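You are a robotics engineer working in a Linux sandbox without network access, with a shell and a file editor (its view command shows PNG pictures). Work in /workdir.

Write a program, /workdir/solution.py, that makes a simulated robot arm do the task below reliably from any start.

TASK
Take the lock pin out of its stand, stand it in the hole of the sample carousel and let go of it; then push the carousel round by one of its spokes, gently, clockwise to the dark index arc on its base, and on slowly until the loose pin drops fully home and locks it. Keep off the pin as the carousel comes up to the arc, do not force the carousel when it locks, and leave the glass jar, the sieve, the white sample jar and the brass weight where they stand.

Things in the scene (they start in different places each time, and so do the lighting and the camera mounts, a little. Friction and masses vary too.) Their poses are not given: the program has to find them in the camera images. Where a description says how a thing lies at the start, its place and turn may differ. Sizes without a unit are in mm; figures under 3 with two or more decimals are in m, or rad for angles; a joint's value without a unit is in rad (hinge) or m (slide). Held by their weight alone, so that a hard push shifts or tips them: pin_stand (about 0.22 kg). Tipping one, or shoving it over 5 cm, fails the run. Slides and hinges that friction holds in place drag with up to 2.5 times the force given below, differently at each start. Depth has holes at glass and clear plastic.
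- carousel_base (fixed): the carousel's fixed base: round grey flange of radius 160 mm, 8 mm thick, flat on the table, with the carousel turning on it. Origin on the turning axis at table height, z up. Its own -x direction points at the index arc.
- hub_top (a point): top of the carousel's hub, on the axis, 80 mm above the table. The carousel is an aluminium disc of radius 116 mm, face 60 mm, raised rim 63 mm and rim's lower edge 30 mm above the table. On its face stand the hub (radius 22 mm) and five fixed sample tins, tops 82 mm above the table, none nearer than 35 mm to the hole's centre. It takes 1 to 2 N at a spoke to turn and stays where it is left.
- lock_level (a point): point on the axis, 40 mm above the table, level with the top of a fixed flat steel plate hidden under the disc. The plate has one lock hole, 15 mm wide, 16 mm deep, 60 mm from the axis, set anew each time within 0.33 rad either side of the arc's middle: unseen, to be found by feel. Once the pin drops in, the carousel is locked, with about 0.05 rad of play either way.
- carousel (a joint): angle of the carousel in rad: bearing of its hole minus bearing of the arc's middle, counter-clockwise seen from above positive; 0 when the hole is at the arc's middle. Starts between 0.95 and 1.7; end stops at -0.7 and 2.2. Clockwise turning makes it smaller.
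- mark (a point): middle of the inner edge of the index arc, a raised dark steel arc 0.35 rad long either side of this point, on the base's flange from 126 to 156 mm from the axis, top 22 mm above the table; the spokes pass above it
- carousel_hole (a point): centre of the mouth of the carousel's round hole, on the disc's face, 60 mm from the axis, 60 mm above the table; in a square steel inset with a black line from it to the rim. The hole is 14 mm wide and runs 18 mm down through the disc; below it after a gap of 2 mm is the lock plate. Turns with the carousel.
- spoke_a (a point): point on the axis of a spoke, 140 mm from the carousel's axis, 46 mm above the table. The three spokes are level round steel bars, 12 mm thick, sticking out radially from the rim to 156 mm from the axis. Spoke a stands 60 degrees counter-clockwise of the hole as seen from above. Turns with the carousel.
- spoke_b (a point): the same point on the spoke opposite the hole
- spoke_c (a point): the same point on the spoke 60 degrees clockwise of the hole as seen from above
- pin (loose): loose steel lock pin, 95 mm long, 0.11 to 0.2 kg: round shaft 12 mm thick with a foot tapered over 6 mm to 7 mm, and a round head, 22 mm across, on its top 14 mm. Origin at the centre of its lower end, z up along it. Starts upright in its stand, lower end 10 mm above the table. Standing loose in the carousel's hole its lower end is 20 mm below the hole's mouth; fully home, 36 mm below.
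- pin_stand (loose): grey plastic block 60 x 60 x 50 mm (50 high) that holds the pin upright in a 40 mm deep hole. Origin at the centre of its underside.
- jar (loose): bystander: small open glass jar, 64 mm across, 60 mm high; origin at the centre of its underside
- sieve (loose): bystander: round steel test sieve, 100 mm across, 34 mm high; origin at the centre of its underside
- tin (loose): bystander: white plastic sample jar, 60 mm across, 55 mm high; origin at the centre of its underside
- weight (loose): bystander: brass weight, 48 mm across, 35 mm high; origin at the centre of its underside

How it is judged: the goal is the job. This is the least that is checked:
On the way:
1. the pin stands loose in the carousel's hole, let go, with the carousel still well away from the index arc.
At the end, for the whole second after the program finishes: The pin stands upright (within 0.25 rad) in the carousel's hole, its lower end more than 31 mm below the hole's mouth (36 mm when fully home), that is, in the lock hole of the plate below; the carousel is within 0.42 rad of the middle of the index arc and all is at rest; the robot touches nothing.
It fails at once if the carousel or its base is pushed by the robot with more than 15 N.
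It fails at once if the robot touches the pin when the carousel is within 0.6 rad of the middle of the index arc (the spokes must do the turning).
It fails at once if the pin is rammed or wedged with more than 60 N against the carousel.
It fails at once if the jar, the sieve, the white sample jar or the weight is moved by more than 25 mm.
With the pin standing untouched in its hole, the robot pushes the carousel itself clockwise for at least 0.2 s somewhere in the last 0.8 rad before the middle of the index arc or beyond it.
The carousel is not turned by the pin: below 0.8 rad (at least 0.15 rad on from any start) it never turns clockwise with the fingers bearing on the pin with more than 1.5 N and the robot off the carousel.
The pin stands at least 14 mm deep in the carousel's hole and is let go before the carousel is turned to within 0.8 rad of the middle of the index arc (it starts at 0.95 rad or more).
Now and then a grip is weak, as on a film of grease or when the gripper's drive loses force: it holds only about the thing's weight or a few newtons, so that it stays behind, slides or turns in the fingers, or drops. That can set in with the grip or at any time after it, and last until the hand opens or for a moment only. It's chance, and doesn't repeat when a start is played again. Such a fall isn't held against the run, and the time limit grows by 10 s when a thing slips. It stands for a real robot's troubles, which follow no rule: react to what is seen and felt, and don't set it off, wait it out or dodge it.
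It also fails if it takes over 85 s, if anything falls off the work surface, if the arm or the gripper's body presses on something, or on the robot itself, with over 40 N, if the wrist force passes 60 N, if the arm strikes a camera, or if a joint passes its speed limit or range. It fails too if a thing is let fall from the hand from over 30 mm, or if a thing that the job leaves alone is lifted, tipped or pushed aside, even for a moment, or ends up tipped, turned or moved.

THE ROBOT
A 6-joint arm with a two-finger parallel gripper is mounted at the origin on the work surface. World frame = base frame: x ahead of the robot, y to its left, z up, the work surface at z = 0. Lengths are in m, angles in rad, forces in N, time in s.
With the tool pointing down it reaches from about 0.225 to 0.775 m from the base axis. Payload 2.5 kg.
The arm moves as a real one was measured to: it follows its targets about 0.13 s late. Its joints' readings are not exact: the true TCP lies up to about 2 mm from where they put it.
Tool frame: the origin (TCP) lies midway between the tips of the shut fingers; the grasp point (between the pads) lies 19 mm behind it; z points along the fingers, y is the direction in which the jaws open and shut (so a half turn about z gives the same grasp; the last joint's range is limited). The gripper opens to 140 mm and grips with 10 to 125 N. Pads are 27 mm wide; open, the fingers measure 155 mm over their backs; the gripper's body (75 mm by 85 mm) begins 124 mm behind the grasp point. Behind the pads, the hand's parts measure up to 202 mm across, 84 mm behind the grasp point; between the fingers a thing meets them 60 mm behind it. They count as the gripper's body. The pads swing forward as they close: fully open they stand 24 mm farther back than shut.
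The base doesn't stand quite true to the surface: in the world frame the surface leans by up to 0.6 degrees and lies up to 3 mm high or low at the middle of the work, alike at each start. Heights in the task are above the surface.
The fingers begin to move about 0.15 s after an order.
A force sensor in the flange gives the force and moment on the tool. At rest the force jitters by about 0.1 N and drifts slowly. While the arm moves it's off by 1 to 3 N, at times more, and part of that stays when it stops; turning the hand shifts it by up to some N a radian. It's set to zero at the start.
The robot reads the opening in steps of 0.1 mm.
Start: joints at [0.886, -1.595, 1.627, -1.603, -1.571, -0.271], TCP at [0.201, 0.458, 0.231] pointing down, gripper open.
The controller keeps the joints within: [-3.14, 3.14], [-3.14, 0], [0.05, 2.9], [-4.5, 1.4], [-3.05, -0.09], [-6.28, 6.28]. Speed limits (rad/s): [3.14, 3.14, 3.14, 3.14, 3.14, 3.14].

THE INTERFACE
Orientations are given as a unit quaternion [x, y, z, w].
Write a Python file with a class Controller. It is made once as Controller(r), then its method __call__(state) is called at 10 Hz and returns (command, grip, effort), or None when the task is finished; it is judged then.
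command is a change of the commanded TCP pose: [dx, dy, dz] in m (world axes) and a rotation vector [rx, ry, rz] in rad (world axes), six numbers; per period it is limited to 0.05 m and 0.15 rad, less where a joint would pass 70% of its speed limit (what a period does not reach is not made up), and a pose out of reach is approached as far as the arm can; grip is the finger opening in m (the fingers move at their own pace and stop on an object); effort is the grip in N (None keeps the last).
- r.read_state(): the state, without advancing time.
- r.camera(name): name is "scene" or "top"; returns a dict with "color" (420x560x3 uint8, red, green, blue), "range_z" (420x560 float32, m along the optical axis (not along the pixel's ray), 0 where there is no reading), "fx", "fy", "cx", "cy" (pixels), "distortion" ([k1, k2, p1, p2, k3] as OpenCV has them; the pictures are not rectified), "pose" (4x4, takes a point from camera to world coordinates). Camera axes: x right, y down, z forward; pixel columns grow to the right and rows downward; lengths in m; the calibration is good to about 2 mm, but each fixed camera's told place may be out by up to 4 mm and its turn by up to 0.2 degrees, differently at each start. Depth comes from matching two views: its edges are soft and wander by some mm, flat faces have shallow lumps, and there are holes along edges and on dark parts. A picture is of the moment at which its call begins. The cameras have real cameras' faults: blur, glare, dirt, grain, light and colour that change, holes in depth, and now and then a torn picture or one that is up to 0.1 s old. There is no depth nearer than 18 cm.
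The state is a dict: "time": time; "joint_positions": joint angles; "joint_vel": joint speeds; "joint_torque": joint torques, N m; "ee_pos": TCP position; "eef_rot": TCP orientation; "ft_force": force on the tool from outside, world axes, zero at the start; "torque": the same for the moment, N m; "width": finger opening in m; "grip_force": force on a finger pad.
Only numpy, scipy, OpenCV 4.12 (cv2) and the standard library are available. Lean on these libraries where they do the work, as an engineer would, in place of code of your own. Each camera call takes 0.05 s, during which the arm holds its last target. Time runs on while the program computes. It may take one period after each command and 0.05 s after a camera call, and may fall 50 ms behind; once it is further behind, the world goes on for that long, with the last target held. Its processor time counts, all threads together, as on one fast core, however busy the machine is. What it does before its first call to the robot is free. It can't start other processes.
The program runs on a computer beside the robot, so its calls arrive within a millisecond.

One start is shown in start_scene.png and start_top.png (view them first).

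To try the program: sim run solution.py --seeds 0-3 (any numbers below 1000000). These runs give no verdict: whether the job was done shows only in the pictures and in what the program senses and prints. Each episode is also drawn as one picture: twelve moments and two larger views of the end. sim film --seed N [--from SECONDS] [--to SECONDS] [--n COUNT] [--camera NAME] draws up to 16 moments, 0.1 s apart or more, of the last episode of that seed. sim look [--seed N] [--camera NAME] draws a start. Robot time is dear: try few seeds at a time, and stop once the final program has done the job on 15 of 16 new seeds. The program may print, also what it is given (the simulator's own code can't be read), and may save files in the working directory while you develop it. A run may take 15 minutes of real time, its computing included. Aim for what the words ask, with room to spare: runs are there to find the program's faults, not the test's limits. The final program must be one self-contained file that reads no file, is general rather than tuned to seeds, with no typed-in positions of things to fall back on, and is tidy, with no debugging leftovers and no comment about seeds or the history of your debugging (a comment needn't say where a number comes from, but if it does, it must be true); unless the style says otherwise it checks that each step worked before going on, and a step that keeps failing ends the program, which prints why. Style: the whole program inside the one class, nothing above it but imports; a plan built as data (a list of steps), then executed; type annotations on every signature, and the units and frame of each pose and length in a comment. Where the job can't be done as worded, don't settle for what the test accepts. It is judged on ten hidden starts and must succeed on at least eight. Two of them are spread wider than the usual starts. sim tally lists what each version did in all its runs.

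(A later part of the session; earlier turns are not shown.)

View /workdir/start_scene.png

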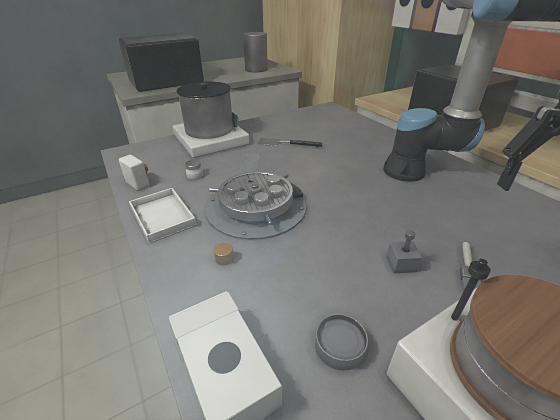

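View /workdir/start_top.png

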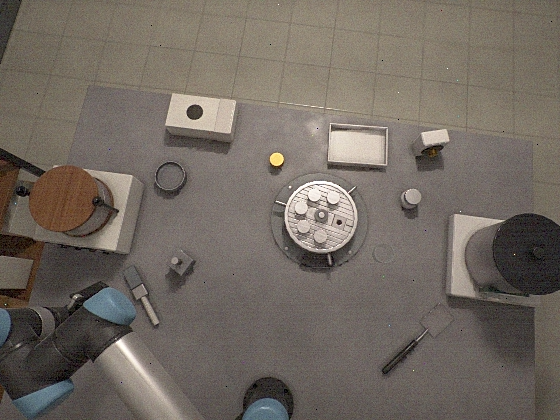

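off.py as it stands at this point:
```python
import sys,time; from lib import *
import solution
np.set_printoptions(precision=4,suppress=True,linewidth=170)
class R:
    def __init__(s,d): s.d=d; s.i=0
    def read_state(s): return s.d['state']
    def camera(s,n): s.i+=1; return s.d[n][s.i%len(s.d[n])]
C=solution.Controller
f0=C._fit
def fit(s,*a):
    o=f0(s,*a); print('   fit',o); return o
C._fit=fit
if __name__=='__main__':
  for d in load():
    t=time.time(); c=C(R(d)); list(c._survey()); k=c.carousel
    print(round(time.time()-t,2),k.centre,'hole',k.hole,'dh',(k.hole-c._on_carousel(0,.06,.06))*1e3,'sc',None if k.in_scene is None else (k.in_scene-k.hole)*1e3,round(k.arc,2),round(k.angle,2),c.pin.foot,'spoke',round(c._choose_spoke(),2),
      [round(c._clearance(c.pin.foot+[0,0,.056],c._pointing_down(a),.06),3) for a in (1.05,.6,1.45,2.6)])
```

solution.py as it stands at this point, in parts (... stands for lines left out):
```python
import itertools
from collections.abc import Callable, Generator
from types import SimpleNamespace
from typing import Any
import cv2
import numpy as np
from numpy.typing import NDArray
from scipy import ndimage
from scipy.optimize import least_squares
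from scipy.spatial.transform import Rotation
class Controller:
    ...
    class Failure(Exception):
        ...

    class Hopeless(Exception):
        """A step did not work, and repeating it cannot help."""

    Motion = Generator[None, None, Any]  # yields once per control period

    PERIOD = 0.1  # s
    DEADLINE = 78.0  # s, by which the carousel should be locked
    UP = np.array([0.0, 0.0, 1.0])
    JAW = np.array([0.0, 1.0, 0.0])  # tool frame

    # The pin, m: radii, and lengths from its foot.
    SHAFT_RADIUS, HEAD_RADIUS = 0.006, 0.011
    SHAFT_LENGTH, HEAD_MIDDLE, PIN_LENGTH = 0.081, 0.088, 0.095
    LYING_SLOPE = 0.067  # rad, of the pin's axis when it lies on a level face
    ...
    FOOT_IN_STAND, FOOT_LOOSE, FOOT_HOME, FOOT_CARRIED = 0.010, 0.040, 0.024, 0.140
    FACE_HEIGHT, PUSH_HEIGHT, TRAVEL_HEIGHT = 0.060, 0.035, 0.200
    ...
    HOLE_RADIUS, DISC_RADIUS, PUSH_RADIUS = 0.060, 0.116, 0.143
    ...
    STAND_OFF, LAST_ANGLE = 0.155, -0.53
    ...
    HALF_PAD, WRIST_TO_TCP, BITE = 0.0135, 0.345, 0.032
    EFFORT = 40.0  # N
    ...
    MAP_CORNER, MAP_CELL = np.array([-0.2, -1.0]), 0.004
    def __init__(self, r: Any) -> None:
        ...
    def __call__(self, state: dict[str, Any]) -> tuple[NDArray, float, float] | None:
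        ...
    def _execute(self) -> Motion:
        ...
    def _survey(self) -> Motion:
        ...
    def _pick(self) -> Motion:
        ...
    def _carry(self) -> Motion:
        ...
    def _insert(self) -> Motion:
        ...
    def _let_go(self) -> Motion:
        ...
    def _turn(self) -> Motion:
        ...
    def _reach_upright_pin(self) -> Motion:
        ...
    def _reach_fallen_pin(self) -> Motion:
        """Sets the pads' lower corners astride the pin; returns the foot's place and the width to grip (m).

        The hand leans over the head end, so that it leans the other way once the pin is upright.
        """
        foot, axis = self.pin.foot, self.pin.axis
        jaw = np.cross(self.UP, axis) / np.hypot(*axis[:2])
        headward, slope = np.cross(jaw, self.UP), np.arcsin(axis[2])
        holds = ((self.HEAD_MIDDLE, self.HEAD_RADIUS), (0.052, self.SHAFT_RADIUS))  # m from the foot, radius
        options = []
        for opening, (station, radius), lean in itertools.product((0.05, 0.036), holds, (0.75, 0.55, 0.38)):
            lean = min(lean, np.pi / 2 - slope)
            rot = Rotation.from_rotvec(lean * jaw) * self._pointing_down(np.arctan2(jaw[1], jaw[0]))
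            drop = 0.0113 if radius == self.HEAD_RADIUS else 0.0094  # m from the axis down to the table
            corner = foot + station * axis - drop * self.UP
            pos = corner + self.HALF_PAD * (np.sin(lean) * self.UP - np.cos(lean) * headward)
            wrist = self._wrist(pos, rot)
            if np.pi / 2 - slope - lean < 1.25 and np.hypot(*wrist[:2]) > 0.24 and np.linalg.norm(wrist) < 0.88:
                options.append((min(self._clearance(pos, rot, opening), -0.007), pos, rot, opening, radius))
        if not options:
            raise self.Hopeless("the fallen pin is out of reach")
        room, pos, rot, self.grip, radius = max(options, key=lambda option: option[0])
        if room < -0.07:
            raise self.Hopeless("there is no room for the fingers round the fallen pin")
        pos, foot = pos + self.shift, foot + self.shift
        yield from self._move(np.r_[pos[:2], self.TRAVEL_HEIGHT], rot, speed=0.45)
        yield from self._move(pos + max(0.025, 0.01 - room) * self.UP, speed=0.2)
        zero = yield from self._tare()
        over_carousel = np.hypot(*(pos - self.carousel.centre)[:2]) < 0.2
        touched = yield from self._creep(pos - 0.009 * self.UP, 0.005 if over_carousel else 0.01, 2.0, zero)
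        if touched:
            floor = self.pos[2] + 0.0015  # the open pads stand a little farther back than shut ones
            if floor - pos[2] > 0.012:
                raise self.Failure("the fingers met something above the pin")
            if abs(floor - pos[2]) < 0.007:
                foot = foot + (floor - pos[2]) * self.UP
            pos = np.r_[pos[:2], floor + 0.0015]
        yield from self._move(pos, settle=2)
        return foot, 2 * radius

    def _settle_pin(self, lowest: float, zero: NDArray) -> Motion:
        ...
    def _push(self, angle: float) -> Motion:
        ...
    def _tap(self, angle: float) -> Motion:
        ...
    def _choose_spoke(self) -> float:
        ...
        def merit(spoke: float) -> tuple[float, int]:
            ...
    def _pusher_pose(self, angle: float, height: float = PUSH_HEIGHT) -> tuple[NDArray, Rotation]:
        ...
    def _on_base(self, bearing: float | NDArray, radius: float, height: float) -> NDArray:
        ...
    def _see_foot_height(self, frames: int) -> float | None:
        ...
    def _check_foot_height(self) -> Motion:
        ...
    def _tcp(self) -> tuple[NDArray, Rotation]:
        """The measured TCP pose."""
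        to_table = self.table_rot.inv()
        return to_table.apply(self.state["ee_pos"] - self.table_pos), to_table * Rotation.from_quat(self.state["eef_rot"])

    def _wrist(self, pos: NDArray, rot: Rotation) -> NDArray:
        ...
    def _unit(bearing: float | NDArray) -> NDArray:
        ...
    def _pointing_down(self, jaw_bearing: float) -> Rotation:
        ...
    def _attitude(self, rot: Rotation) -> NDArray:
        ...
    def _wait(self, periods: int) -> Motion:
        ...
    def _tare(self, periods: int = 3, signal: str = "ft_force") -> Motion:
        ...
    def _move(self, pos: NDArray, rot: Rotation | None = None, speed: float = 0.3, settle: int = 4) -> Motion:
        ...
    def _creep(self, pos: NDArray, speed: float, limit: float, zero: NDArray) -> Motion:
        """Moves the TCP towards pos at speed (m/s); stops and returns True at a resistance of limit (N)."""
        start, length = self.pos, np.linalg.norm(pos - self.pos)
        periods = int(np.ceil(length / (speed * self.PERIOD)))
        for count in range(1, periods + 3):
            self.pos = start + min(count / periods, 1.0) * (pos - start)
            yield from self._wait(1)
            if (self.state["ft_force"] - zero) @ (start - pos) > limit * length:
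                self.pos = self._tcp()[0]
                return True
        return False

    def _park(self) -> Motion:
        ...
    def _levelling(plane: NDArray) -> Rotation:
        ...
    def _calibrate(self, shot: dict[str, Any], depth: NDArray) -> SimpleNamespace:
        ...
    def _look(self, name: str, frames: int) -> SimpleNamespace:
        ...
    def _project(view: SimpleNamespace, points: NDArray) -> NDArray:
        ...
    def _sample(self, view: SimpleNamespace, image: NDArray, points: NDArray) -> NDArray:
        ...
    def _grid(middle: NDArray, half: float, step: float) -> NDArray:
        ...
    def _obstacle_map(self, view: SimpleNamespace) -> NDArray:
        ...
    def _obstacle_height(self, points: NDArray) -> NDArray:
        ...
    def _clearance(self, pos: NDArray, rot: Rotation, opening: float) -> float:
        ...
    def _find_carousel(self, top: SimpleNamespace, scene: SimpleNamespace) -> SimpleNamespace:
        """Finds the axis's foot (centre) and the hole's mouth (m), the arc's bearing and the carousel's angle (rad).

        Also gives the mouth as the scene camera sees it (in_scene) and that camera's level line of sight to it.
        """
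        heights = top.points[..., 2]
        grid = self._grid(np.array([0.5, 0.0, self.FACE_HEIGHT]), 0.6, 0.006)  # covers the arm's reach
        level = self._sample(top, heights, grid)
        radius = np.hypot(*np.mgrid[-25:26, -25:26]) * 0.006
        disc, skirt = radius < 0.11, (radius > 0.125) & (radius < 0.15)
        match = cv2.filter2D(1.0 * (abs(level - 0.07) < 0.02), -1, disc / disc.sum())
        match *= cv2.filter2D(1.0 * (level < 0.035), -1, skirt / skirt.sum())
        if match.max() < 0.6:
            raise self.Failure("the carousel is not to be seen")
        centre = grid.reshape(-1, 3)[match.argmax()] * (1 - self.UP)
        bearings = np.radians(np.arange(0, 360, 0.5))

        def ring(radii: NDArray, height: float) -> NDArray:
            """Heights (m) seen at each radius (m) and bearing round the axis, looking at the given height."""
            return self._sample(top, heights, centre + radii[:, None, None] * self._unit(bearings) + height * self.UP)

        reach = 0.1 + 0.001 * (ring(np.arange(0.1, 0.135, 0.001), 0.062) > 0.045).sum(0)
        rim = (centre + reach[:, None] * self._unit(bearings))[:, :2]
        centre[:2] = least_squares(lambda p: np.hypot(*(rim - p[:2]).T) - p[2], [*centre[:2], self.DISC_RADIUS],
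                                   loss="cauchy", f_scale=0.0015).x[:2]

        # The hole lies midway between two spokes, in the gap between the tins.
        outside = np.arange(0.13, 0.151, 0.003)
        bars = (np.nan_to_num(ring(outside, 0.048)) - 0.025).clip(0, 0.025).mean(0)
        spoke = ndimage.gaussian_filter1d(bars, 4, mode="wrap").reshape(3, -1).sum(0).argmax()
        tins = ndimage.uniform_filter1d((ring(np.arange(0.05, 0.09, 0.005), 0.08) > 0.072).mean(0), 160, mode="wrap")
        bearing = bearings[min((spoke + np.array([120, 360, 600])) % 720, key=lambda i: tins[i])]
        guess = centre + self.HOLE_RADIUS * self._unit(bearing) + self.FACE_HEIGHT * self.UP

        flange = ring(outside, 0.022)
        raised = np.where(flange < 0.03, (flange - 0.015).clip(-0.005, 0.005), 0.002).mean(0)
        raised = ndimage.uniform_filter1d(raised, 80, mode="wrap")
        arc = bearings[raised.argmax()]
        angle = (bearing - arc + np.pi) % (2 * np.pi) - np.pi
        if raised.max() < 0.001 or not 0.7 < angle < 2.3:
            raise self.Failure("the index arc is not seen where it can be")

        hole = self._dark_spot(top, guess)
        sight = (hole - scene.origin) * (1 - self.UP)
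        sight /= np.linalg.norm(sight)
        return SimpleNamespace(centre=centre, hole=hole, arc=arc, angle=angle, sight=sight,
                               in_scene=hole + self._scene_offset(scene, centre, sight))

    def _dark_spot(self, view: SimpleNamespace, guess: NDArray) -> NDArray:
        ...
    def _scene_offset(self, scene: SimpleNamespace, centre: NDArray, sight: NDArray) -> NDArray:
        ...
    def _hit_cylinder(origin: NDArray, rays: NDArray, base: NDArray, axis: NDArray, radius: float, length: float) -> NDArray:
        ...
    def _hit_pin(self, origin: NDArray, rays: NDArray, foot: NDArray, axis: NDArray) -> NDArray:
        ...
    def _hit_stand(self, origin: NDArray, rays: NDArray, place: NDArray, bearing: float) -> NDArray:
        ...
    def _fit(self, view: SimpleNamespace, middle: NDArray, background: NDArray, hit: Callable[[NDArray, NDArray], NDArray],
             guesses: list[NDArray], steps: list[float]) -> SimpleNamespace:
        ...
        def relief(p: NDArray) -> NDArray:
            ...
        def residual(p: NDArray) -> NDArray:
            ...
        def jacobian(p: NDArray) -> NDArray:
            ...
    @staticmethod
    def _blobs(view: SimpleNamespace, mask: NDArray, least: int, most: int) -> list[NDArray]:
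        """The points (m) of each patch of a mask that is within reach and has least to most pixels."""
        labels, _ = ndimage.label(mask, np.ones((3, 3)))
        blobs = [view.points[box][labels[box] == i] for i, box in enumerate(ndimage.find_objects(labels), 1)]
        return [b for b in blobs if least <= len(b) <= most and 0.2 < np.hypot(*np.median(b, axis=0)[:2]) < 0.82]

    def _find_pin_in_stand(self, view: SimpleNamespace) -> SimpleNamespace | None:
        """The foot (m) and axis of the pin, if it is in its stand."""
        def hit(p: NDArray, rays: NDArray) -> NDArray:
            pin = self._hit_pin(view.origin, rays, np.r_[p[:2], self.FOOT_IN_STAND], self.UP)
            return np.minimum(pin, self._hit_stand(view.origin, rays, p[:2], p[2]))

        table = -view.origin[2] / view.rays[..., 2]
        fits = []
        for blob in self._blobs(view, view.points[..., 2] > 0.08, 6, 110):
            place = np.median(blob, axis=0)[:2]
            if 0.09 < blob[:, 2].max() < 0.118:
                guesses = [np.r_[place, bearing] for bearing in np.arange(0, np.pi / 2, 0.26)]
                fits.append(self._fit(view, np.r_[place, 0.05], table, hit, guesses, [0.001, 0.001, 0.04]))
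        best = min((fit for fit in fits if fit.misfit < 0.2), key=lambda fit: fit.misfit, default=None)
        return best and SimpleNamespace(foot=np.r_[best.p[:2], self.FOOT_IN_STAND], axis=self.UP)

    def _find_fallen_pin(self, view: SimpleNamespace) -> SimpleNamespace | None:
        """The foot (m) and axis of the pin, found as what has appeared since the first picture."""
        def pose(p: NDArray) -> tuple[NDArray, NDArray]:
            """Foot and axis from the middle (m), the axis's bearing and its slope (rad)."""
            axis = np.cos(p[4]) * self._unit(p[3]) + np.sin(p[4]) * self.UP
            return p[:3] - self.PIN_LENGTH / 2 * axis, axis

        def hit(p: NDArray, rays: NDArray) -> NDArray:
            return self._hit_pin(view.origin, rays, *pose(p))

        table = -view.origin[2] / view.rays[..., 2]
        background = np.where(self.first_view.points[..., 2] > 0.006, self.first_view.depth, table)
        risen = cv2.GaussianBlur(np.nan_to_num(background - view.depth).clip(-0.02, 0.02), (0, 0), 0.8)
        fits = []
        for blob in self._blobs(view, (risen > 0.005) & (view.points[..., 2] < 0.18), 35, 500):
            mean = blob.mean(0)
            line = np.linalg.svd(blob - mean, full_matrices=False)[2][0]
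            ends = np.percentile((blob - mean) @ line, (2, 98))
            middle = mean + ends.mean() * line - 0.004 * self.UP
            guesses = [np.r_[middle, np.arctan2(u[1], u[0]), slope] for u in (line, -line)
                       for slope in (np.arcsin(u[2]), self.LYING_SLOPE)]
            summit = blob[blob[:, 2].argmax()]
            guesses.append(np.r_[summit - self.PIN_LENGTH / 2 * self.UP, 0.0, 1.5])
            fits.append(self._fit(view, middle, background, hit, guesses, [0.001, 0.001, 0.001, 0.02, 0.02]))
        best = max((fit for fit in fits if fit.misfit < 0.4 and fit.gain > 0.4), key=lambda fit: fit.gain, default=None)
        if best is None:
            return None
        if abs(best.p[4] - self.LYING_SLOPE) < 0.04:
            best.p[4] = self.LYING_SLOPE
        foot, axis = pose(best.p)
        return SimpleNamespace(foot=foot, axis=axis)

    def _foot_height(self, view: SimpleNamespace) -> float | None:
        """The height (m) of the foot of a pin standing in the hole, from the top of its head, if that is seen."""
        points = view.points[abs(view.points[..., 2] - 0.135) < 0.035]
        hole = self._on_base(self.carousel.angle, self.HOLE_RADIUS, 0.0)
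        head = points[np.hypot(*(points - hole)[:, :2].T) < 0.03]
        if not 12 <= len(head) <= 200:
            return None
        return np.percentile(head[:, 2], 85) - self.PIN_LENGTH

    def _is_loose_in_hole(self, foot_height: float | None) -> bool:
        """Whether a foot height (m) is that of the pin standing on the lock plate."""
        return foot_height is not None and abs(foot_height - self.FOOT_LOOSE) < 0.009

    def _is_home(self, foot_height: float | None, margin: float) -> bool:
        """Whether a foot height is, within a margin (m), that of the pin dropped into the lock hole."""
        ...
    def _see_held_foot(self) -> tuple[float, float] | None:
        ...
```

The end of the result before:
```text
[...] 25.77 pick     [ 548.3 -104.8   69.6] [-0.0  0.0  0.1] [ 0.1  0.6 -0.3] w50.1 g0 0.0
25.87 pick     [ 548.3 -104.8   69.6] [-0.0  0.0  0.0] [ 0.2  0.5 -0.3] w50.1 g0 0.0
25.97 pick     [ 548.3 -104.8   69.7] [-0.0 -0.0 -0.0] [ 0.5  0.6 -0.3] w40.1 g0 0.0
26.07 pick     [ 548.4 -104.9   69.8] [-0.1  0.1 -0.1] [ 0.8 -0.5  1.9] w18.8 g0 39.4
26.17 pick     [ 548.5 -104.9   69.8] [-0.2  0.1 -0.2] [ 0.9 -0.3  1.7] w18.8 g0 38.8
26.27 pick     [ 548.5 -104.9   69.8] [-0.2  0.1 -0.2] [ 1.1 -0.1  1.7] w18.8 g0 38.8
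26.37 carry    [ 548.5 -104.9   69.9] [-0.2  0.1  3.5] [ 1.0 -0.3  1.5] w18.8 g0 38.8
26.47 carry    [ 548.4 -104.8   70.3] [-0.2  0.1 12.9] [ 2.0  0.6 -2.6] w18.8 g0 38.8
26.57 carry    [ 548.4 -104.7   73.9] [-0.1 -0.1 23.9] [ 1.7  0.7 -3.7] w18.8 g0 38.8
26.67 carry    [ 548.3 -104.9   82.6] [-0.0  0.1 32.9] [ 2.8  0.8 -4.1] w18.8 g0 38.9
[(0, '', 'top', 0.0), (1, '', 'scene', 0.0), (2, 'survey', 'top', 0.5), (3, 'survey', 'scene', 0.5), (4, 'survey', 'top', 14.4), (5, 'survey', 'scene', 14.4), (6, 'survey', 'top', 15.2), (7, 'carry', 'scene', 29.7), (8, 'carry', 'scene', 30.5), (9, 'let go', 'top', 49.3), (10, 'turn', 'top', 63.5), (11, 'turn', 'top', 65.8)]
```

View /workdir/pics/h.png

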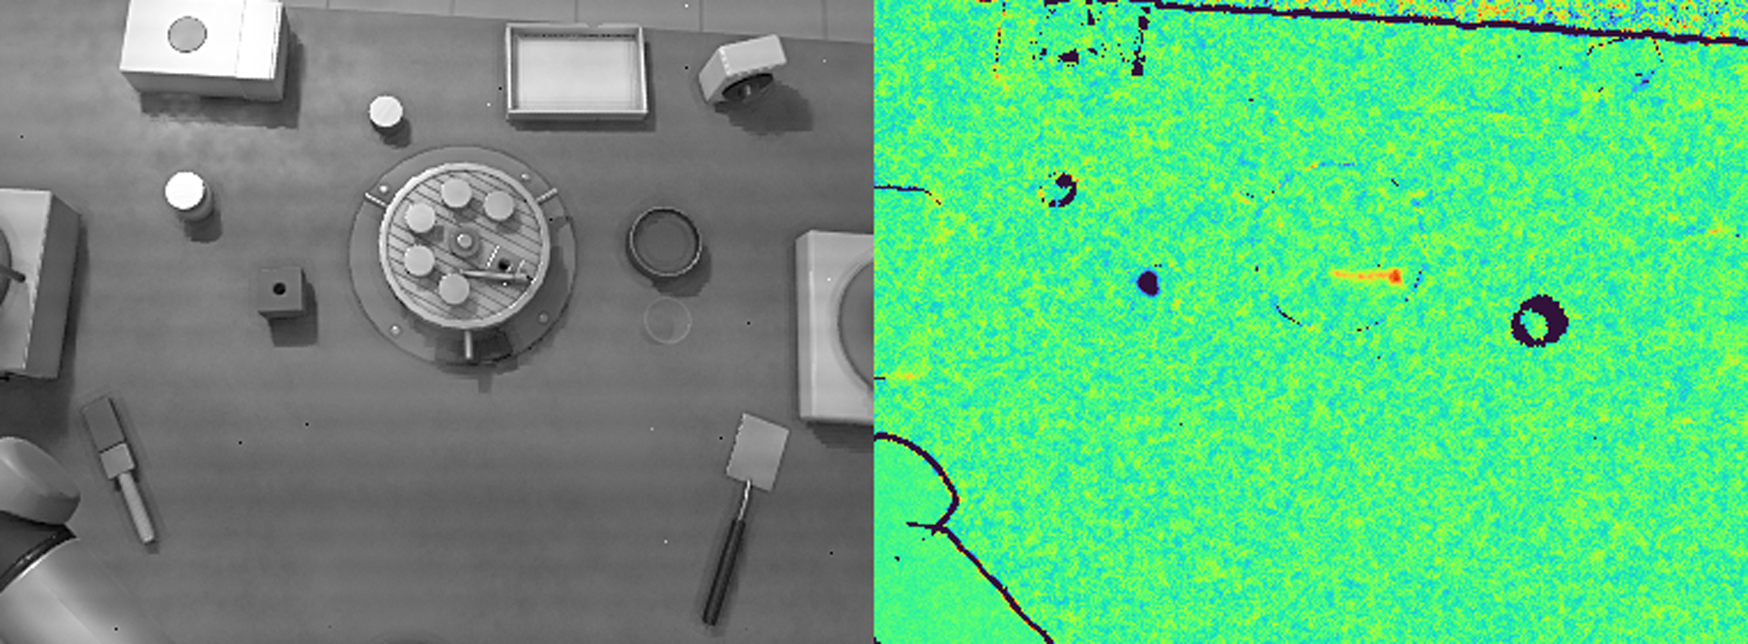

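```bash
cd /workdir; python3 - <<'E'
s=open('solution.py').read()
def rep(a,b):
    global s
    assert s.count(a)==1,(s.count(a),a)
    s=s.replace(a,b)
rep("""        background = np.where(self.first_view.points[..., 2] > 0.006, self.first_view.depth, table)
""","""        background = np.where(self.first_view.points[..., 2] < 0.006, table, self.first_view.depth)
        background = np.where(np.isnan(background), np.fmin(view.depth, table), background)
""")
rep("""        if abs(best.p[4] - self.LYING_SLOPE) < 0.04:
            best.p[4] = self.LYING_SLOPE
        foot, axis = pose(best.p)
""","""        # On a level face the pin's shape tells its slope better than the picture does.
        foot, axis = pose(best.p)
        ends = foot + np.outer((0.006, self.SHAFT_LENGTH), axis)
        floors = self._sample(view, view.origin[2] + view.rays[..., 2] * background, ends[None])
        if np.ptp(floors) < 0.004 and abs(best.p[4] - self.LYING_SLOPE) < 0.13:
            foot, axis = pose(np.r_[best.p[:4], self.LYING_SLOPE])
""")
rep("0.005 if over_carousel else 0.01, 2.0, zero)","0.004 if over_carousel else 0.008, 1.8, zero)")
rep("""            if (self.state["ft_force"] - zero) @ (start - pos) > limit * length:
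""","""            brushed = self.held is None and self.state["grip_force"] > 0.4  # empty pads feel contact first
            if brushed or (self.state["ft_force"] - zero) @ (start - pos) > limit * length:
""")
rep("DEADLINE = 78.0","DEADLINE = 74.0")
open('solution.py','w').write(s)
E
sed -n 1,400p solution.py; awk 'length>120' solution.py | wc -l; wc -l solution.py
```

```text
import itertools
from collections.abc import Callable, Generator
from types import SimpleNamespace
from typing import Any

import cv2
import numpy as np
from numpy.typing import NDArray
from scipy import ndimage
from scipy.optimize import least_squares
from scipy.spatial.transform import Rotation


class Controller:
    """Stands the lock pin in the carousel's hole and turns the carousel until the pin drops home.

    Units are m, rad, N and s. Unless a comment says otherwise, every point, direction and pose
    is in the table frame: the world frame, levelled so that z = 0 is the work surface.
    A bearing is an angle about that z axis. The pin's axis points from its foot to its head.
    """

    class Failure(Exception):
        """A step did not work."""

    class Hopeless(Exception):
        """A step did not work, and repeating it cannot help."""

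    Motion = Generator[None, None, Any]  # yields once per control period

    PERIOD = 0.1  # s
    DEADLINE = 74.0  # s, by which the carousel should be locked
    UP = np.array([0.0, 0.0, 1.0])
    JAW = np.array([0.0, 1.0, 0.0])  # tool frame

    # The pin, m: radii, and lengths from its foot.
    SHAFT_RADIUS, HEAD_RADIUS = 0.006, 0.011
    SHAFT_LENGTH, HEAD_MIDDLE, PIN_LENGTH = 0.081, 0.088, 0.095
    LYING_SLOPE = 0.067  # rad, of the pin's axis when it lies on a level face
    # Heights above the table, m.
    FOOT_IN_STAND, FOOT_LOOSE, FOOT_HOME, FOOT_CARRIED = 0.010, 0.040, 0.024, 0.140
    FACE_HEIGHT, PUSH_HEIGHT, TRAVEL_HEIGHT = 0.060, 0.035, 0.200
    # Distances from the carousel's axis, m.
    HOLE_RADIUS, DISC_RADIUS, PUSH_RADIUS = 0.060, 0.116, 0.143
    # Carousel angles, rad: how far behind the spoke the fingers come down, and where pushing ends.
    STAND_OFF, LAST_ANGLE = 0.155, -0.53
    # The hand, m: half a pad's width, the TCP's distance from the wrist, the head's depth in the fingers.
    HALF_PAD, WRIST_TO_TCP, BITE = 0.0135, 0.345, 0.032
    EFFORT = 40.0  # N
    # The obstacle map: its corner (x, y) and its cell size, m.
    MAP_CORNER, MAP_CELL = np.array([-0.2, -1.0]), 0.004

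    def __init__(self, r: Any) -> None:
        self.r = r
        self.state = r.read_state()
        self.cameras: dict[str, SimpleNamespace] = {}
        self.first_view = self._look("top", 7)
        # Table frame to world frame, from the mean of the planes that the two cameras see.
        plane = (self.first_view.plane + self._look("scene", 2).plane) / 2
        self.table_rot, self.table_pos = self._levelling(plane), plane[2] * self.UP
        self.obstacles = self._obstacle_map(self.first_view)

        self.pos, self.rot = self._tcp()  # commanded TCP pose
        self.sent = self.parked = (self.pos, self.rot)  # TCP poses: last sent, and out of the cameras' way
        self.grip = self.state["width"]  # commanded opening, m
        self.shift = np.zeros(3)  # m, added to a point seen by the top camera to give the arm's point
        self.carousel: SimpleNamespace | None = None
        self.pin: SimpleNamespace | None = None  # foot (m) and axis, as the top camera saw them
        self.held: SimpleNamespace | None = None  # foot (m) and axis in the tool frame; width and sag (m)
        self.seated = False

        # A step that fails sends the program back to the step named by "retry".
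        # The steps marked "fetch" are passed over once the pin is seen standing in the hole.
        self.plan = [
            dict(name="survey", do=self._survey, retry="survey", tries=4, fetch=False),
            dict(name="pick", do=self._pick, retry="survey", tries=4, fetch=True),
            dict(name="carry", do=self._carry, retry="survey", tries=4, fetch=True),
            dict(name="insert", do=self._insert, retry="survey", tries=3, fetch=True),
            dict(name="let go", do=self._let_go, retry="survey", tries=3, fetch=True),
            dict(name="turn", do=self._turn, retry="turn", tries=4, fetch=False),
        ]
        self.run = self._execute()

    def __call__(self, state: dict[str, Any]) -> tuple[NDArray, float, float] | None:
        """Advances the plan; returns the change of the TCP pose (world axes), the opening and the effort."""
        self.state = state
        try:
            next(self.run)
        except StopIteration:
            return None
        step = self.table_rot.apply([self.pos - self.sent[0], (self.rot * self.sent[1].inv()).as_rotvec()])
        self.sent = (self.pos, self.rot)
        return step.ravel(), self.grip, self.EFFORT

    def _execute(self) -> Motion:
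        names = [step["name"] for step in self.plan]
        failures = dict.fromkeys(names, 0)
        index = 0
        while index < len(self.plan):
            step = self.plan[index]
            try:
                if not (step["fetch"] and self.seated):
                    yield from step["do"]()
                index += 1
            except (self.Failure, self.Hopeless) as why:
                print(f"{self.state['time']:.1f} s: step '{step['name']}' failed: {why}")
                failures[step["name"]] += 1
                if isinstance(why, self.Hopeless) or failures[step["name"]] >= step["tries"]:
                    print("Giving up.")
                    return
                index = names.index(step["retry"])
        print(f"{self.state['time']:.1f} s: the pin is home and the carousel is locked.")

    # ------------------------------------------------------------------ steps

    def _survey(self) -> Motion:
        """Finds the carousel and the pin, wherever it is, with the arm out of the way."""
        self.held = None
        if self.carousel is not None:
            self.pos = np.r_[self.pos[:2], max(self.pos[2], self._tcp()[0][2])]  # halts any descent
            self.grip = self.state["width"] + 0.014
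            yield from self._wait(4)
            yield from self._park()
        top = self._look("top", 7)
        self.carousel = self._find_carousel(top, self._look("scene", 3))
        self.carousel.spoke = self._choose_spoke()
        self.seated = self._is_loose_in_hole(self._foot_height(top))
        self.pin = self._find_pin_in_stand(top)
        if self.seated or self.pin:
            return
        self.pin = self._find_fallen_pin(top)
        for _ in range(8):  # a fallen pin may still be rolling
            yield
            before, self.pin = self.pin, self._find_fallen_pin(self._look("top", 7))
            if before and self.pin and np.linalg.norm(self.pin.foot - before.foot) < 0.005:
                return
            if not (before or self.pin):
                break
        raise self.Failure("the pin is not seen at rest anywhere")

    def _pick(self) -> Motion:
        """Grips the pin and notes how it sits in the hand."""
        upright = self.pin.axis[2] > 0.95
        foot, width = yield from (self._reach_upright_pin() if upright else self._reach_fallen_pin())
        self.grip = 0.0
        yield from self._wait(6)
        if abs(self.state["width"] - width) > 0.006:
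            raise self.Failure(f"the fingers closed to {self.state['width'] * 1000:.0f} mm")
        if self.state["grip_force"] < self.EFFORT / 2:
            raise self.Failure(f"the fingers grip with only {self.state['grip_force']:.1f} N")
        in_plane = 1 - self.JAW  # the pads centre the pin and bring it parallel to themselves
        axis = self.rot.inv().apply(self.UP if upright else self.pin.axis) * in_plane
        self.held = SimpleNamespace(foot=self.rot.inv().apply(foot - self.pos) * in_plane,
                                    axis=axis / np.linalg.norm(axis), width=self.state["width"])

    def _carry(self) -> Motion:
        """Brings the pin upright over the hole, and corrects for any slide or turn in the fingers."""
        yield from self._move(np.r_[self.pos[:2], self.TRAVEL_HEIGHT], speed=0.2, settle=0)
        sight = self.carousel.sight
        across = np.cross(self.UP, sight)
        for _ in range(3):
            # With the jaws along the line of sight, the scene camera sees the plane in which the pin can swing.
            options = [Rotation.align_vectors([self.UP, jaw], [self.held.axis, self.JAW])[0] for jaw in (sight, -sight)]
            rot = min(options, key=lambda r: (r * self.rot.inv()).magnitude()
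                      + 20 * np.hypot(*self._wrist(self.carousel.hole, r)[:2]))
            foot = np.r_[(self.carousel.hole + self.shift)[:2], self.FOOT_CARRIED]
            yield from self._move(foot - rot.apply(self.held.foot), rot, speed=0.35)
            # A pin that is gripped but not seen is taken to have slid as far as it can.
            aside, height = self._see_held_foot() or (0.0, self.FOOT_CARRIED - self.BITE)
            self.held.sag = self.FOOT_CARRIED - height
            if abs(aside) < 0.008:
                self.held.foot = self.held.foot + rot.inv().apply(0.7 * aside * across)
                return
            head = self.held.foot + self.HEAD_MIDDLE * self.held.axis
            axis = self.HEAD_MIDDLE * self.held.axis - rot.inv().apply(aside * across)
            self.held.axis = axis / np.linalg.norm(axis)
            self.held.foot = head - self.HEAD_MIDDLE * self.held.axis
        raise self.Hopeless("the pin will not hang upright in the fingers")

    def _insert(self) -> Motion:
        """Lowers the pin into the hole, trying spots round it whenever the foot lands on the face."""
        mouth = self.carousel.hole + self.shift - self.rot.apply(self.held.foot)  # TCP with the foot at the mouth
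        yield from self._move(mouth + (0.007 + max(self.held.sag, 0.0)) * self.UP, speed=0.15)
        zero = yield from self._tare()
        rings = ((0.0, 1), (0.0048, 6), (0.0095, 12))  # radius (m) and number of spots
        spots = [mouth + radius * self.rot.apply(self.JAW) @ Rotation.from_euler("z", k / n * 2 * np.pi).as_matrix()
                 for radius, n in rings for k in range(n)]
        face = mouth[2] + min(self.held.sag, 0.0)  # lowest TCP height at which the foot can meet the face
        for following in spots[1:] + spots[:1]:
            yield from self._settle_pin(face - 0.027, zero)
            if self.pos[2] < face - 0.012:
                return
            face, landed = self.pos[2], self.pos
            yield from self._move(landed + 0.0025 * self.UP, settle=2)
            zero = yield from self._tare(2)
            blocked = yield from self._creep(np.r_[following[:2], self.pos[2]], 0.012, 2.5, zero)
            if blocked or self.state["width"] > self.held.width + 0.0035:
                # Only the hole's wall can stop the foot sideways, or prise a weak grip open.
                yield from self._move(np.r_[landed[:2], self.pos[2]], settle=2)
                yield from self._settle_pin(face - 0.027, zero)
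                return
        raise self.Hopeless("the hole was not found by feel")

    def _let_go(self) -> Motion:
        """Releases the pin and checks that it stands in the hole."""
        self.held, self.grip = None, 0.05
        yield from self._wait(5)
        yield from self._move(np.r_[self.pos[:2], self.TRAVEL_HEIGHT], speed=0.2, settle=0)
        self.grip = 0.0
        yield from self._move(*self._pusher_pose(self.carousel.angle + self.STAND_OFF, self.TRAVEL_HEIGHT))
        self.seated = self._is_loose_in_hole((yield from self._check_foot_height()))
        if not self.seated:
            raise self.Failure("the pin does not stand in the hole")

    def _turn(self) -> Motion:
        """Pushes a spoke clockwise with the shut fingers until the pin is home, then lifts off and checks it."""
        self.grip = 0.0
        start = self.carousel.angle + self.STAND_OFF
        yield from self._move(*self._pusher_pose(start, self.TRAVEL_HEIGHT), settle=0)
        yield from self._move(*self._pusher_pose(start), speed=0.15)
        angle, outcome = start, "over the lock"
        while outcome == "over the lock":
            angle, outcome = yield from self._push(angle)
            if outcome == "over the lock":
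                angle, outcome = yield from self._tap(angle)
        yield from self._move(*self._pusher_pose(angle + 0.06), settle=2)
        yield from self._move(np.r_[self.pos[:2], self.TRAVEL_HEIGHT], speed=0.2)
        height = yield from self._check_foot_height()
        if height is None:
            raise self.Hopeless("the pin is no longer seen in the hole")
        if not self._is_home(height, 0.005):
            if outcome == "past the arc":
                raise self.Hopeless("the hole has passed the whole arc and the pin has not dropped")
            raise self.Failure("the carousel stopped, but the pin is not home")

    # ------------------------------------------------------------------ parts of steps

    def _reach_upright_pin(self) -> Motion:
        """Centres the open fingers on the head; returns the foot's place and the width to grip (m)."""
        foot = self.pin.foot + self.shift
        target = foot + self.HEAD_MIDDLE * self.pin.axis - self.BITE * self.UP
        along_sight = np.arctan2(self.carousel.sight[1], self.carousel.sight[0])
        options = [self._pointing_down(along_sight + turn) for turn in (0, -0.4, 0.4, -0.8, 0.8, 1.57)]
        rot = max(options, key=lambda r: min(self._clearance(target - self.shift, r, 0.06), 0.005))
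        self.grip = 0.06
        yield from self._move(np.r_[target[:2], self.TRAVEL_HEIGHT], rot, speed=0.45)
        yield from self._move(target, speed=0.2, settle=1)
        self.grip = 0.044
        yield from self._wait(3)
        zero = yield from self._tare(signal="torque")
        # Closing slowly, a pad that meets the head early tells how far the camera is out.
        jaw = rot.apply(self.JAW)
        while self.grip > 2 * self.HEAD_RADIUS - 0.001:
            self.grip -= 0.001
            yield
            gap = self.state["width"] / 2 - self.HEAD_RADIUS
            push = np.cross(self.UP, self.state["torque"] - zero) @ jaw  # N m; far less noisy than the force
            if abs(push) > 0.055 and gap > 0.0005:
                self.grip = self.state["width"]
                error = np.sign(push) * (gap + 0.001) * jaw  # the pin leans a little before it resists
                self.shift = self.shift + error
                yield from self._move(target + error, settle=3)
                break
        return self.pos + (self.BITE - self.HEAD_MIDDLE) * self.UP, 2 * self.HEAD_RADIUS

    def _reach_fallen_pin(self) -> Motion:
        """Sets the pads' lower corners astride the pin; returns the foot's place and the width to grip (m).

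        The hand leans over the head end, so that it leans the other way once the pin is upright.
        """
        foot, axis = self.pin.foot, self.pin.axis
        jaw = np.cross(self.UP, axis) / np.hypot(*axis[:2])
        headward, slope = np.cross(jaw, self.UP), np.arcsin(axis[2])
        holds = ((self.HEAD_MIDDLE, self.HEAD_RADIUS), (0.052, self.SHAFT_RADIUS))  # m from the foot, radius
        options = []
        for opening, (station, radius), lean in itertools.product((0.05, 0.036), holds, (0.75, 0.55, 0.38)):
            lean = min(lean, np.pi / 2 - slope)
            rot = Rotation.from_rotvec(lean * jaw) * self._pointing_down(np.arctan2(jaw[1], jaw[0]))
            drop = 0.0113 if radius == self.HEAD_RADIUS else 0.0094  # m from the axis down to the table
            corner = foot + station * axis - drop * self.UP
            pos = corner + self.HALF_PAD * (np.sin(lean) * self.UP - np.cos(lean) * headward)
            wrist = self._wrist(pos, rot)
            if np.pi / 2 - slope - lean < 1.25 and np.hypot(*wrist[:2]) > 0.24 and np.linalg.norm(wrist) < 0.88:
                options.append((min(self._clearance(pos, rot, opening), -0.007), pos, rot, opening, radius))
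        if not options:
            raise self.Hopeless("the fallen pin is out of reach")
        room, pos, rot, self.grip, radius = max(options, key=lambda option: option[0])
        if room < -0.07:
            raise self.Hopeless("there is no room for the fingers round the fallen pin")
        pos, foot = pos + self.shift, foot + self.shift
        yield from self._move(np.r_[pos[:2], self.TRAVEL_HEIGHT], rot, speed=0.45)
        yield from self._move(pos + max(0.025, 0.01 - room) * self.UP, speed=0.2)
        zero = yield from self._tare()
        over_carousel = np.hypot(*(pos - self.carousel.centre)[:2]) < 0.2
        touched = yield from self._creep(pos - 0.009 * self.UP, 0.004 if over_carousel else 0.008, 1.8, zero)
        if touched:
            floor = self.pos[2] + 0.0015  # the open pads stand a little farther back than shut ones
            if floor - pos[2] > 0.012:
                raise self.Failure("the fingers met something above the pin")
            if abs(floor - pos[2]) < 0.007:
                foot = foot + (floor - pos[2]) * self.UP
            pos = np.r_[pos[:2], floor + 0.0015]
        yield from self._move(pos, settle=2)
        return foot, 2 * radius

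    def _settle_pin(self, lowest: float, zero: NDArray) -> Motion:
        """Lowers the pin, yielding sideways, until it rests on something or the TCP is at height lowest."""
        resting = stalled = 0
        while self.pos[2] > lowest and resting < 3 and stalled < 15:
            force = self.state["ft_force"] - zero
            sideways = np.hypot(*force[:2])
            give = 0.00012 * max(sideways - 0.5, 0.0) / max(sideways, 1e-6) * np.r_[force[:2], 0.0]
            sink = np.clip(0.00055 * (1 - force[2] / 4.5), -0.0004, 0.00055)
            resting = resting + 1 if force[2] > 2.0 and sideways < 0.25 * force[2] else 0
            stalled = stalled + 1 if force[2] > 3.5 else 0
            self.pos = self.pos + give.clip(-0.0005, 0.0005) - sink * self.UP
            yield from self._wait(1)
        self.pos = np.r_[self.pos[:2], self._tcp()[0][2]]

    def _push(self, angle: float) -> Motion:
        """Pushes on from a carousel angle (rad); returns the angle reached and the reason for stopping.

        The load falls when the foot's edge leaves the plate, and rises when the dropped pin locks.
        """
        zero = yield from self._tare()
        loads: list[NDArray] = []  # N, since contact: mean on the two pads, and on the wrist against the push
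        lock = -np.inf  # rad, the carousel angle at which the pin is over the lock hole
        while angle > self.LAST_ANGLE:
            # Slow wherever the lock may be; a little less so if recoveries have used up the time.
            needed = (angle + 0.35) * self.PUSH_RADIUS / max(self.DEADLINE - self.state["time"], self.PERIOD)
            speed = np.interp(angle, (0.55, 0.65), (np.clip(needed, 0.006, 0.012), 0.022))  # m/s
            angle -= speed * self.PERIOD / self.PUSH_RADIUS
            self.carousel.angle = min(self.carousel.angle, angle)
            self.pos, self.rot = self._pusher_pose(angle)
            yield
            backward = np.cross(self.UP, self.pos - self.carousel.centre - self.shift) / self.PUSH_RADIUS
            load = np.array([self.state["grip_force"], (self.state["ft_force"] - zero) @ backward])
            loads = loads + [load] if load[0] > 0.15 else [load]
            # The wrist sensor drifts as the hand turns, so loads are judged against the recent past.
            rises = np.array(loads[-3:]) - np.median(loads[-20:], axis=0)
            feeling = len(loads) > 10 and angle < 0.52
            if (load > (4.2, 16.0)).any() or (feeling and (rises[-1] > (0.6, 2.5)).any()):
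                return angle, "resisted"
            if feeling and lock == -np.inf and (rises[:, 0] < -0.045).all():
                lock = angle - 0.11
            if angle < lock:
                return angle, "over the lock"
        return angle, "past the arc"

    def _tap(self, angle: float) -> Motion:
        """Taps the spoke lightly while friction holds the leaning pin up; returns like _push."""
        sliding_load = self.state["grip_force"]  # N
        for _ in range(8):
            self.pos, self.rot = self._pusher_pose(angle + 0.005 / self.PUSH_RADIUS)
            yield from self._wait(2)
            if self._is_home(self._see_foot_height(4), 0.0025):
                return angle, "home"
            angle -= 0.0015 / self.PUSH_RADIUS
            self.carousel.angle = angle
            self.pos, self.rot = self._pusher_pose(angle)
            yield from self._wait(4)
            if self.state["grip_force"] > sliding_load + 0.7:
                return angle, "resisted"
        return angle, "over the lock"

    def _choose_spoke(self) -> float:
        """The bearing, from the hole, of the spoke whose path is within reach and freest of bystanders."""
        def merit(spoke: float) -> tuple[float, int]:
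            sweep = spoke + np.linspace(self.carousel.angle + 0.3, -0.4, 40)
            reach = np.linalg.norm(self._on_base(sweep, self.PUSH_RADIUS, 0.0), axis=1)
            beside = self._obstacle_height(self._on_base(sweep, self.PUSH_RADIUS + 0.032, 0.0))
            return min(reach.min() - 0.25, 0.755 - reach.max(), 0.0), -(np.sum(beside > 0.03) // 3)
        return max((np.pi / 3, -np.pi / 3, np.pi), key=merit)

    def _pusher_pose(self, angle: float, height: float = PUSH_HEIGHT) -> tuple[NDArray, Rotation]:
        """The TCP pose, at a height (m), in which the shut fingers touch the spoke at a carousel angle (rad)."""
        bearing = self.carousel.spoke + 0.125  # the fingers' and the spoke's thickness
        halfway = 0.6  # the carousel angle at which the wrist is nearest its parked turn
        rot = self._pointing_down(self.carousel.arc + halfway + bearing + np.pi / 2)
        pos = self._on_base(angle + bearing, self.PUSH_RADIUS, height) + self.shift
        return pos, Rotation.from_rotvec((angle - halfway) * self.UP) * rot

    def _on_base(self, bearing: float | NDArray, radius: float, height: float) -> NDArray:
        """The point at a bearing (rad) from the arc's middle, at a radius from the axis and a height (m)."""
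        return self.carousel.centre + radius * self._unit(self.carousel.arc + bearing) + height * self.UP

    def _see_foot_height(self, frames: int) -> float | None:
        """The height (m) of the foot of the pin in the hole, from the first camera that sees its head."""
        heights = (self._foot_height(self._look(name, frames)) for name in ("top", "scene"))
        return next((height for height in heights if height is not None), None)

    def _check_foot_height(self) -> Motion:
        """Returns the height (m) of the foot of the pin in the hole, or None; parks the arm if it hides the pin."""
        height = self._see_foot_height(5)
        if height is None:
            yield from self._park()
            height = self._see_foot_height(5)
        return height

    # ------------------------------------------------------------------ motion

3
783 solution.py
```

```bash
cd /workdir; python3 - <<'E'
s=open('solution.py').read()
def rep(a,b):
    global s
    assert s.count(a)==1,(s.count(a),a)
    s=s.replace(a,b)
rep("""        top = self._look("top", 7)
        self.carousel = self._find_carousel(top, self._look("scene", 3))
""","""        top, scene = self._look("top", 7), self._look("scene", 3)
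        self.carousel = self._find_carousel(top, scene)
""")
rep("""self._is_loose_in_hole(self._foot_height(top))
        self.pin = self._find_pin_in_stand(top)
""","""self._is_loose_in_hole(self._foot_height([top, scene]))
        self.pin = self._find_pin_in_stand(top, top) or self._find_pin_in_stand(top, scene)
""")
rep('''    def _find_pin_in_stand(self, view: SimpleNamespace) -> SimpleNamespace | None:
        """The foot (m) and axis of the pin, if it is in its stand."""
''','''    def _find_pin_in_stand(self, view: SimpleNamespace, spotter: SimpleNamespace) -> SimpleNamespace | None:
        """The foot (m) and axis of the pin, if it is in its stand: fitted in view, wherever spotter sees a head."""
''')
rep("""        for blob in self._blobs(view, view.points[..., 2] > 0.08, 6, 110):
            place = np.median(blob, axis=0)[:2]
            if 0.09 < blob[:, 2].max() < 0.118:
""","""        within_reach = np.linalg.norm(spotter.points[..., :2], axis=-1) < 0.78
        for blob in self._blobs(spotter, within_reach & (spotter.points[..., 2] > 0.08), 6, 600):
            place = np.median(blob, axis=0)[:2]
            if 0.09 < blob[:, 2].max() < 0.118:
""")
a=s.index("    def _see_foot_height("); b=s.index("    def _check_foot_height")
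s=s[:a]+'''    def _see_foot_height(self, frames: int) -> float | None:
        """Looks with both cameras for the height (m) of the foot of the pin in the hole."""
        return self._foot_height([self._look(name, frames) for name in ("top", "scene")])

'''+s[b:]
a=s.index("    def _foot_height("); b=s.index("    def _is_loose_in_hole")
s=s[:a]+'''    def _foot_height(self, views: list[SimpleNamespace]) -> float | None:
        """The height (m) of the foot of a pin standing in the hole, from the top of its head, if that is seen.

        Holes in depth can only make the head seem lower, so the higher reading counts.
        """
        hole = self._on_base(self.carousel.angle, self.HOLE_RADIUS, 0.0)
        heights = []
        for view in views:
            points = view.points[abs(view.points[..., 2] - 0.135) < 0.035]
            head = points[np.hypot(*(points - hole)[:, :2].T) < 0.03]
            if 12 <= len(head) <= 300:
                heights.append(np.percentile(head[:, 2], 85) - self.PIN_LENGTH)
        return max(heights, default=None)

'''+s[b:]
rep("abs(foot_height - self.FOOT_LOOSE) < 0.009","-0.009 < foot_height - self.FOOT_LOOSE < 0.006")
rep("""        hole = self._dark_spot(top, guess)
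""","""        unturned = self.carousel is not None and np.linalg.norm(guess - self.carousel.hole) < 0.003
        hole = self.carousel.hole if unturned else self._dark_spot(top, guess)  # a fallen pin may cover it
""")
rep("self._pusher_pose(start, self.TRAVEL_HEIGHT), settle=0)","self._pusher_pose(start, self.TRAVEL_HEIGHT))")
rep("""        spots = [mouth + radius * self.rot.apply(self.JAW) @ Rotation.from_euler("z", k / n * 2 * np.pi).as_matrix()
                 for radius, n in rings for k in range(n)]
""","""        along_jaws = np.arctan2(self.carousel.sight[1], self.carousel.sight[0])  # the pin cannot swing this way
        spots = [mouth + radius * self._unit(along_jaws + 2 * np.pi * k / n) for radius, n in rings for k in range(n)]
""")
rep("""        foot = self.pin.foot + self.shift
        target = foot + self.HEAD_MIDDLE""","""        target = self.pin.foot + self.shift + self.HEAD_MIDDLE""")
rep("""    def _execute(self) -> Motion:
""","""    def _execute(self) -> Motion:
        \"\"\"Runs the plan's steps in order, going back or giving up when one fails.\"\"\"
""")
rep("""            options = [Rotation.align_vectors([self.UP, jaw], [self.held.axis, self.JAW])[0] for jaw in (sight, -sight)]
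""","""            # Of the two such poses, a leaning hand takes the one with its wrist nearer the robot.
            options = [Rotation.align_vectors([self.UP, jaw], [self.held.axis, self.JAW])[0]
                       for jaw in (sight, -sight)]
""")
rep("""                self.held.foot = self.held.foot + rot.inv().apply(0.7 * aside * across)
""","""                self.held.foot = self.held.foot + rot.inv().apply(0.7 * aside * across)  # the reading is noisy
""")
rep("""            head = self.held.foot + self.HEAD_MIDDLE * self.held.axis
""","""            # Farther out than a camera errs: the pin has swung about its head.
            head = self.held.foot + self.HEAD_MIDDLE * self.held.axis
""")
rep("""            give = 0.00012 * max(sideways - 0.5, 0.0) / max(sideways, 1e-6) * np.r_[force[:2], 0.0]
""","""            # Steps in m: with a sideways force above 0.5 N, and down until the upward force is 4.5 N.
            give = 0.00012 * (1 - 0.5 / max(sideways, 0.5)) * np.r_[force[:2], 0.0]
""")
rep("lock = angle - 0.11","lock = angle - 0.11  # about the foot's width further on")
rep("""        return to_table.apply(self.state["ee_pos"] - self.table_pos), to_table * Rotation.from_quat(self.state["eef_rot"])""","""        pos, rot = self.state["ee_pos"], Rotation.from_quat(self.state["eef_rot"])  # world frame
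        return to_table.apply(pos - self.table_pos), to_table * rot""")
rep("""        best = max((fit for fit in fits if fit.misfit < 0.4 and fit.gain > 0.4), key=lambda fit: fit.gain, default=None)
""","""        fits = [fit for fit in fits if fit.misfit < 0.4 and fit.gain > 0.4]
        best = max(fits, key=lambda fit: fit.gain, default=None)
""")
open('solution.py','w').write(s)
h=open('harness_tail.py').read()
a=h.index("    def _foot_height"); b=h.index("    def _fit(")
h=h[:a]+"""    def _foot_height(self, vs):
        each = [_Base._foot_height(self, [v]) for v in vs]
        if any(each): print('  foot height', [e and round(float(e)*1e3,1) for e in each])
        return super()._foot_height(vs)
"""+h[b:]
open('harness_tail.py','w').write(h)
E
awk 'length>120{print FILENAME": "FNR}' solution.py
cat > off2.py <<'E'
from off import *
C._fit=f0
import copy
for d in load():
    t=time.time(); c=C(R(d)); list(c._survey()); p=c.pin.foot; t=time.time()-t
    u,v=c._project(c.cameras['top'],(p+[0,0,.095])[None])[0]
    d=copy.deepcopy(d)
    for f in d['top']: cv2.circle(f['range_z'],(round(u),round(v)),5,0,-1)
    c=C(R(d)); t2=time.time()
    try: list(c._survey()); print(round(t,2),round(time.time()-t2,2),p,(c.pin.foot-p)*1e3)
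    except Exception as e: print('FAIL',repr(e))
E
python3 off2.py
```

```text
solution.py: 645
solution.py: 669
0.52 0.38 [0.4285 0.363  0.01  ] [-0.0796 -0.1138  0.    ]
0.59 0.32 [ 0.5441 -0.2935  0.01  ] [ 0.2062 -0.3911  0.    ]
0.43 0.28 [0.5948 0.3566 0.01  ] [0.394  0.1957 0.    ]
0.39 0.23 [0.5724 0.3831 0.01  ] [-0.1701  0.2558  0.    ]
0.35 0.23 [ 0.4205 -0.2683  0.01  ] [-0.0293  0.0269  0.    ]
0.39 0.26 [ 0.5657 -0.3386  0.01  ] [0.2693 0.0166 0.    ]
0.38 0.23 [ 0.4231 -0.2669  0.01  ] [-0.3611  0.0896  0.    ]
0.41 0.31 [ 0.4906 -0.2616  0.01  ] [0.1102 0.0406 0.    ]
```

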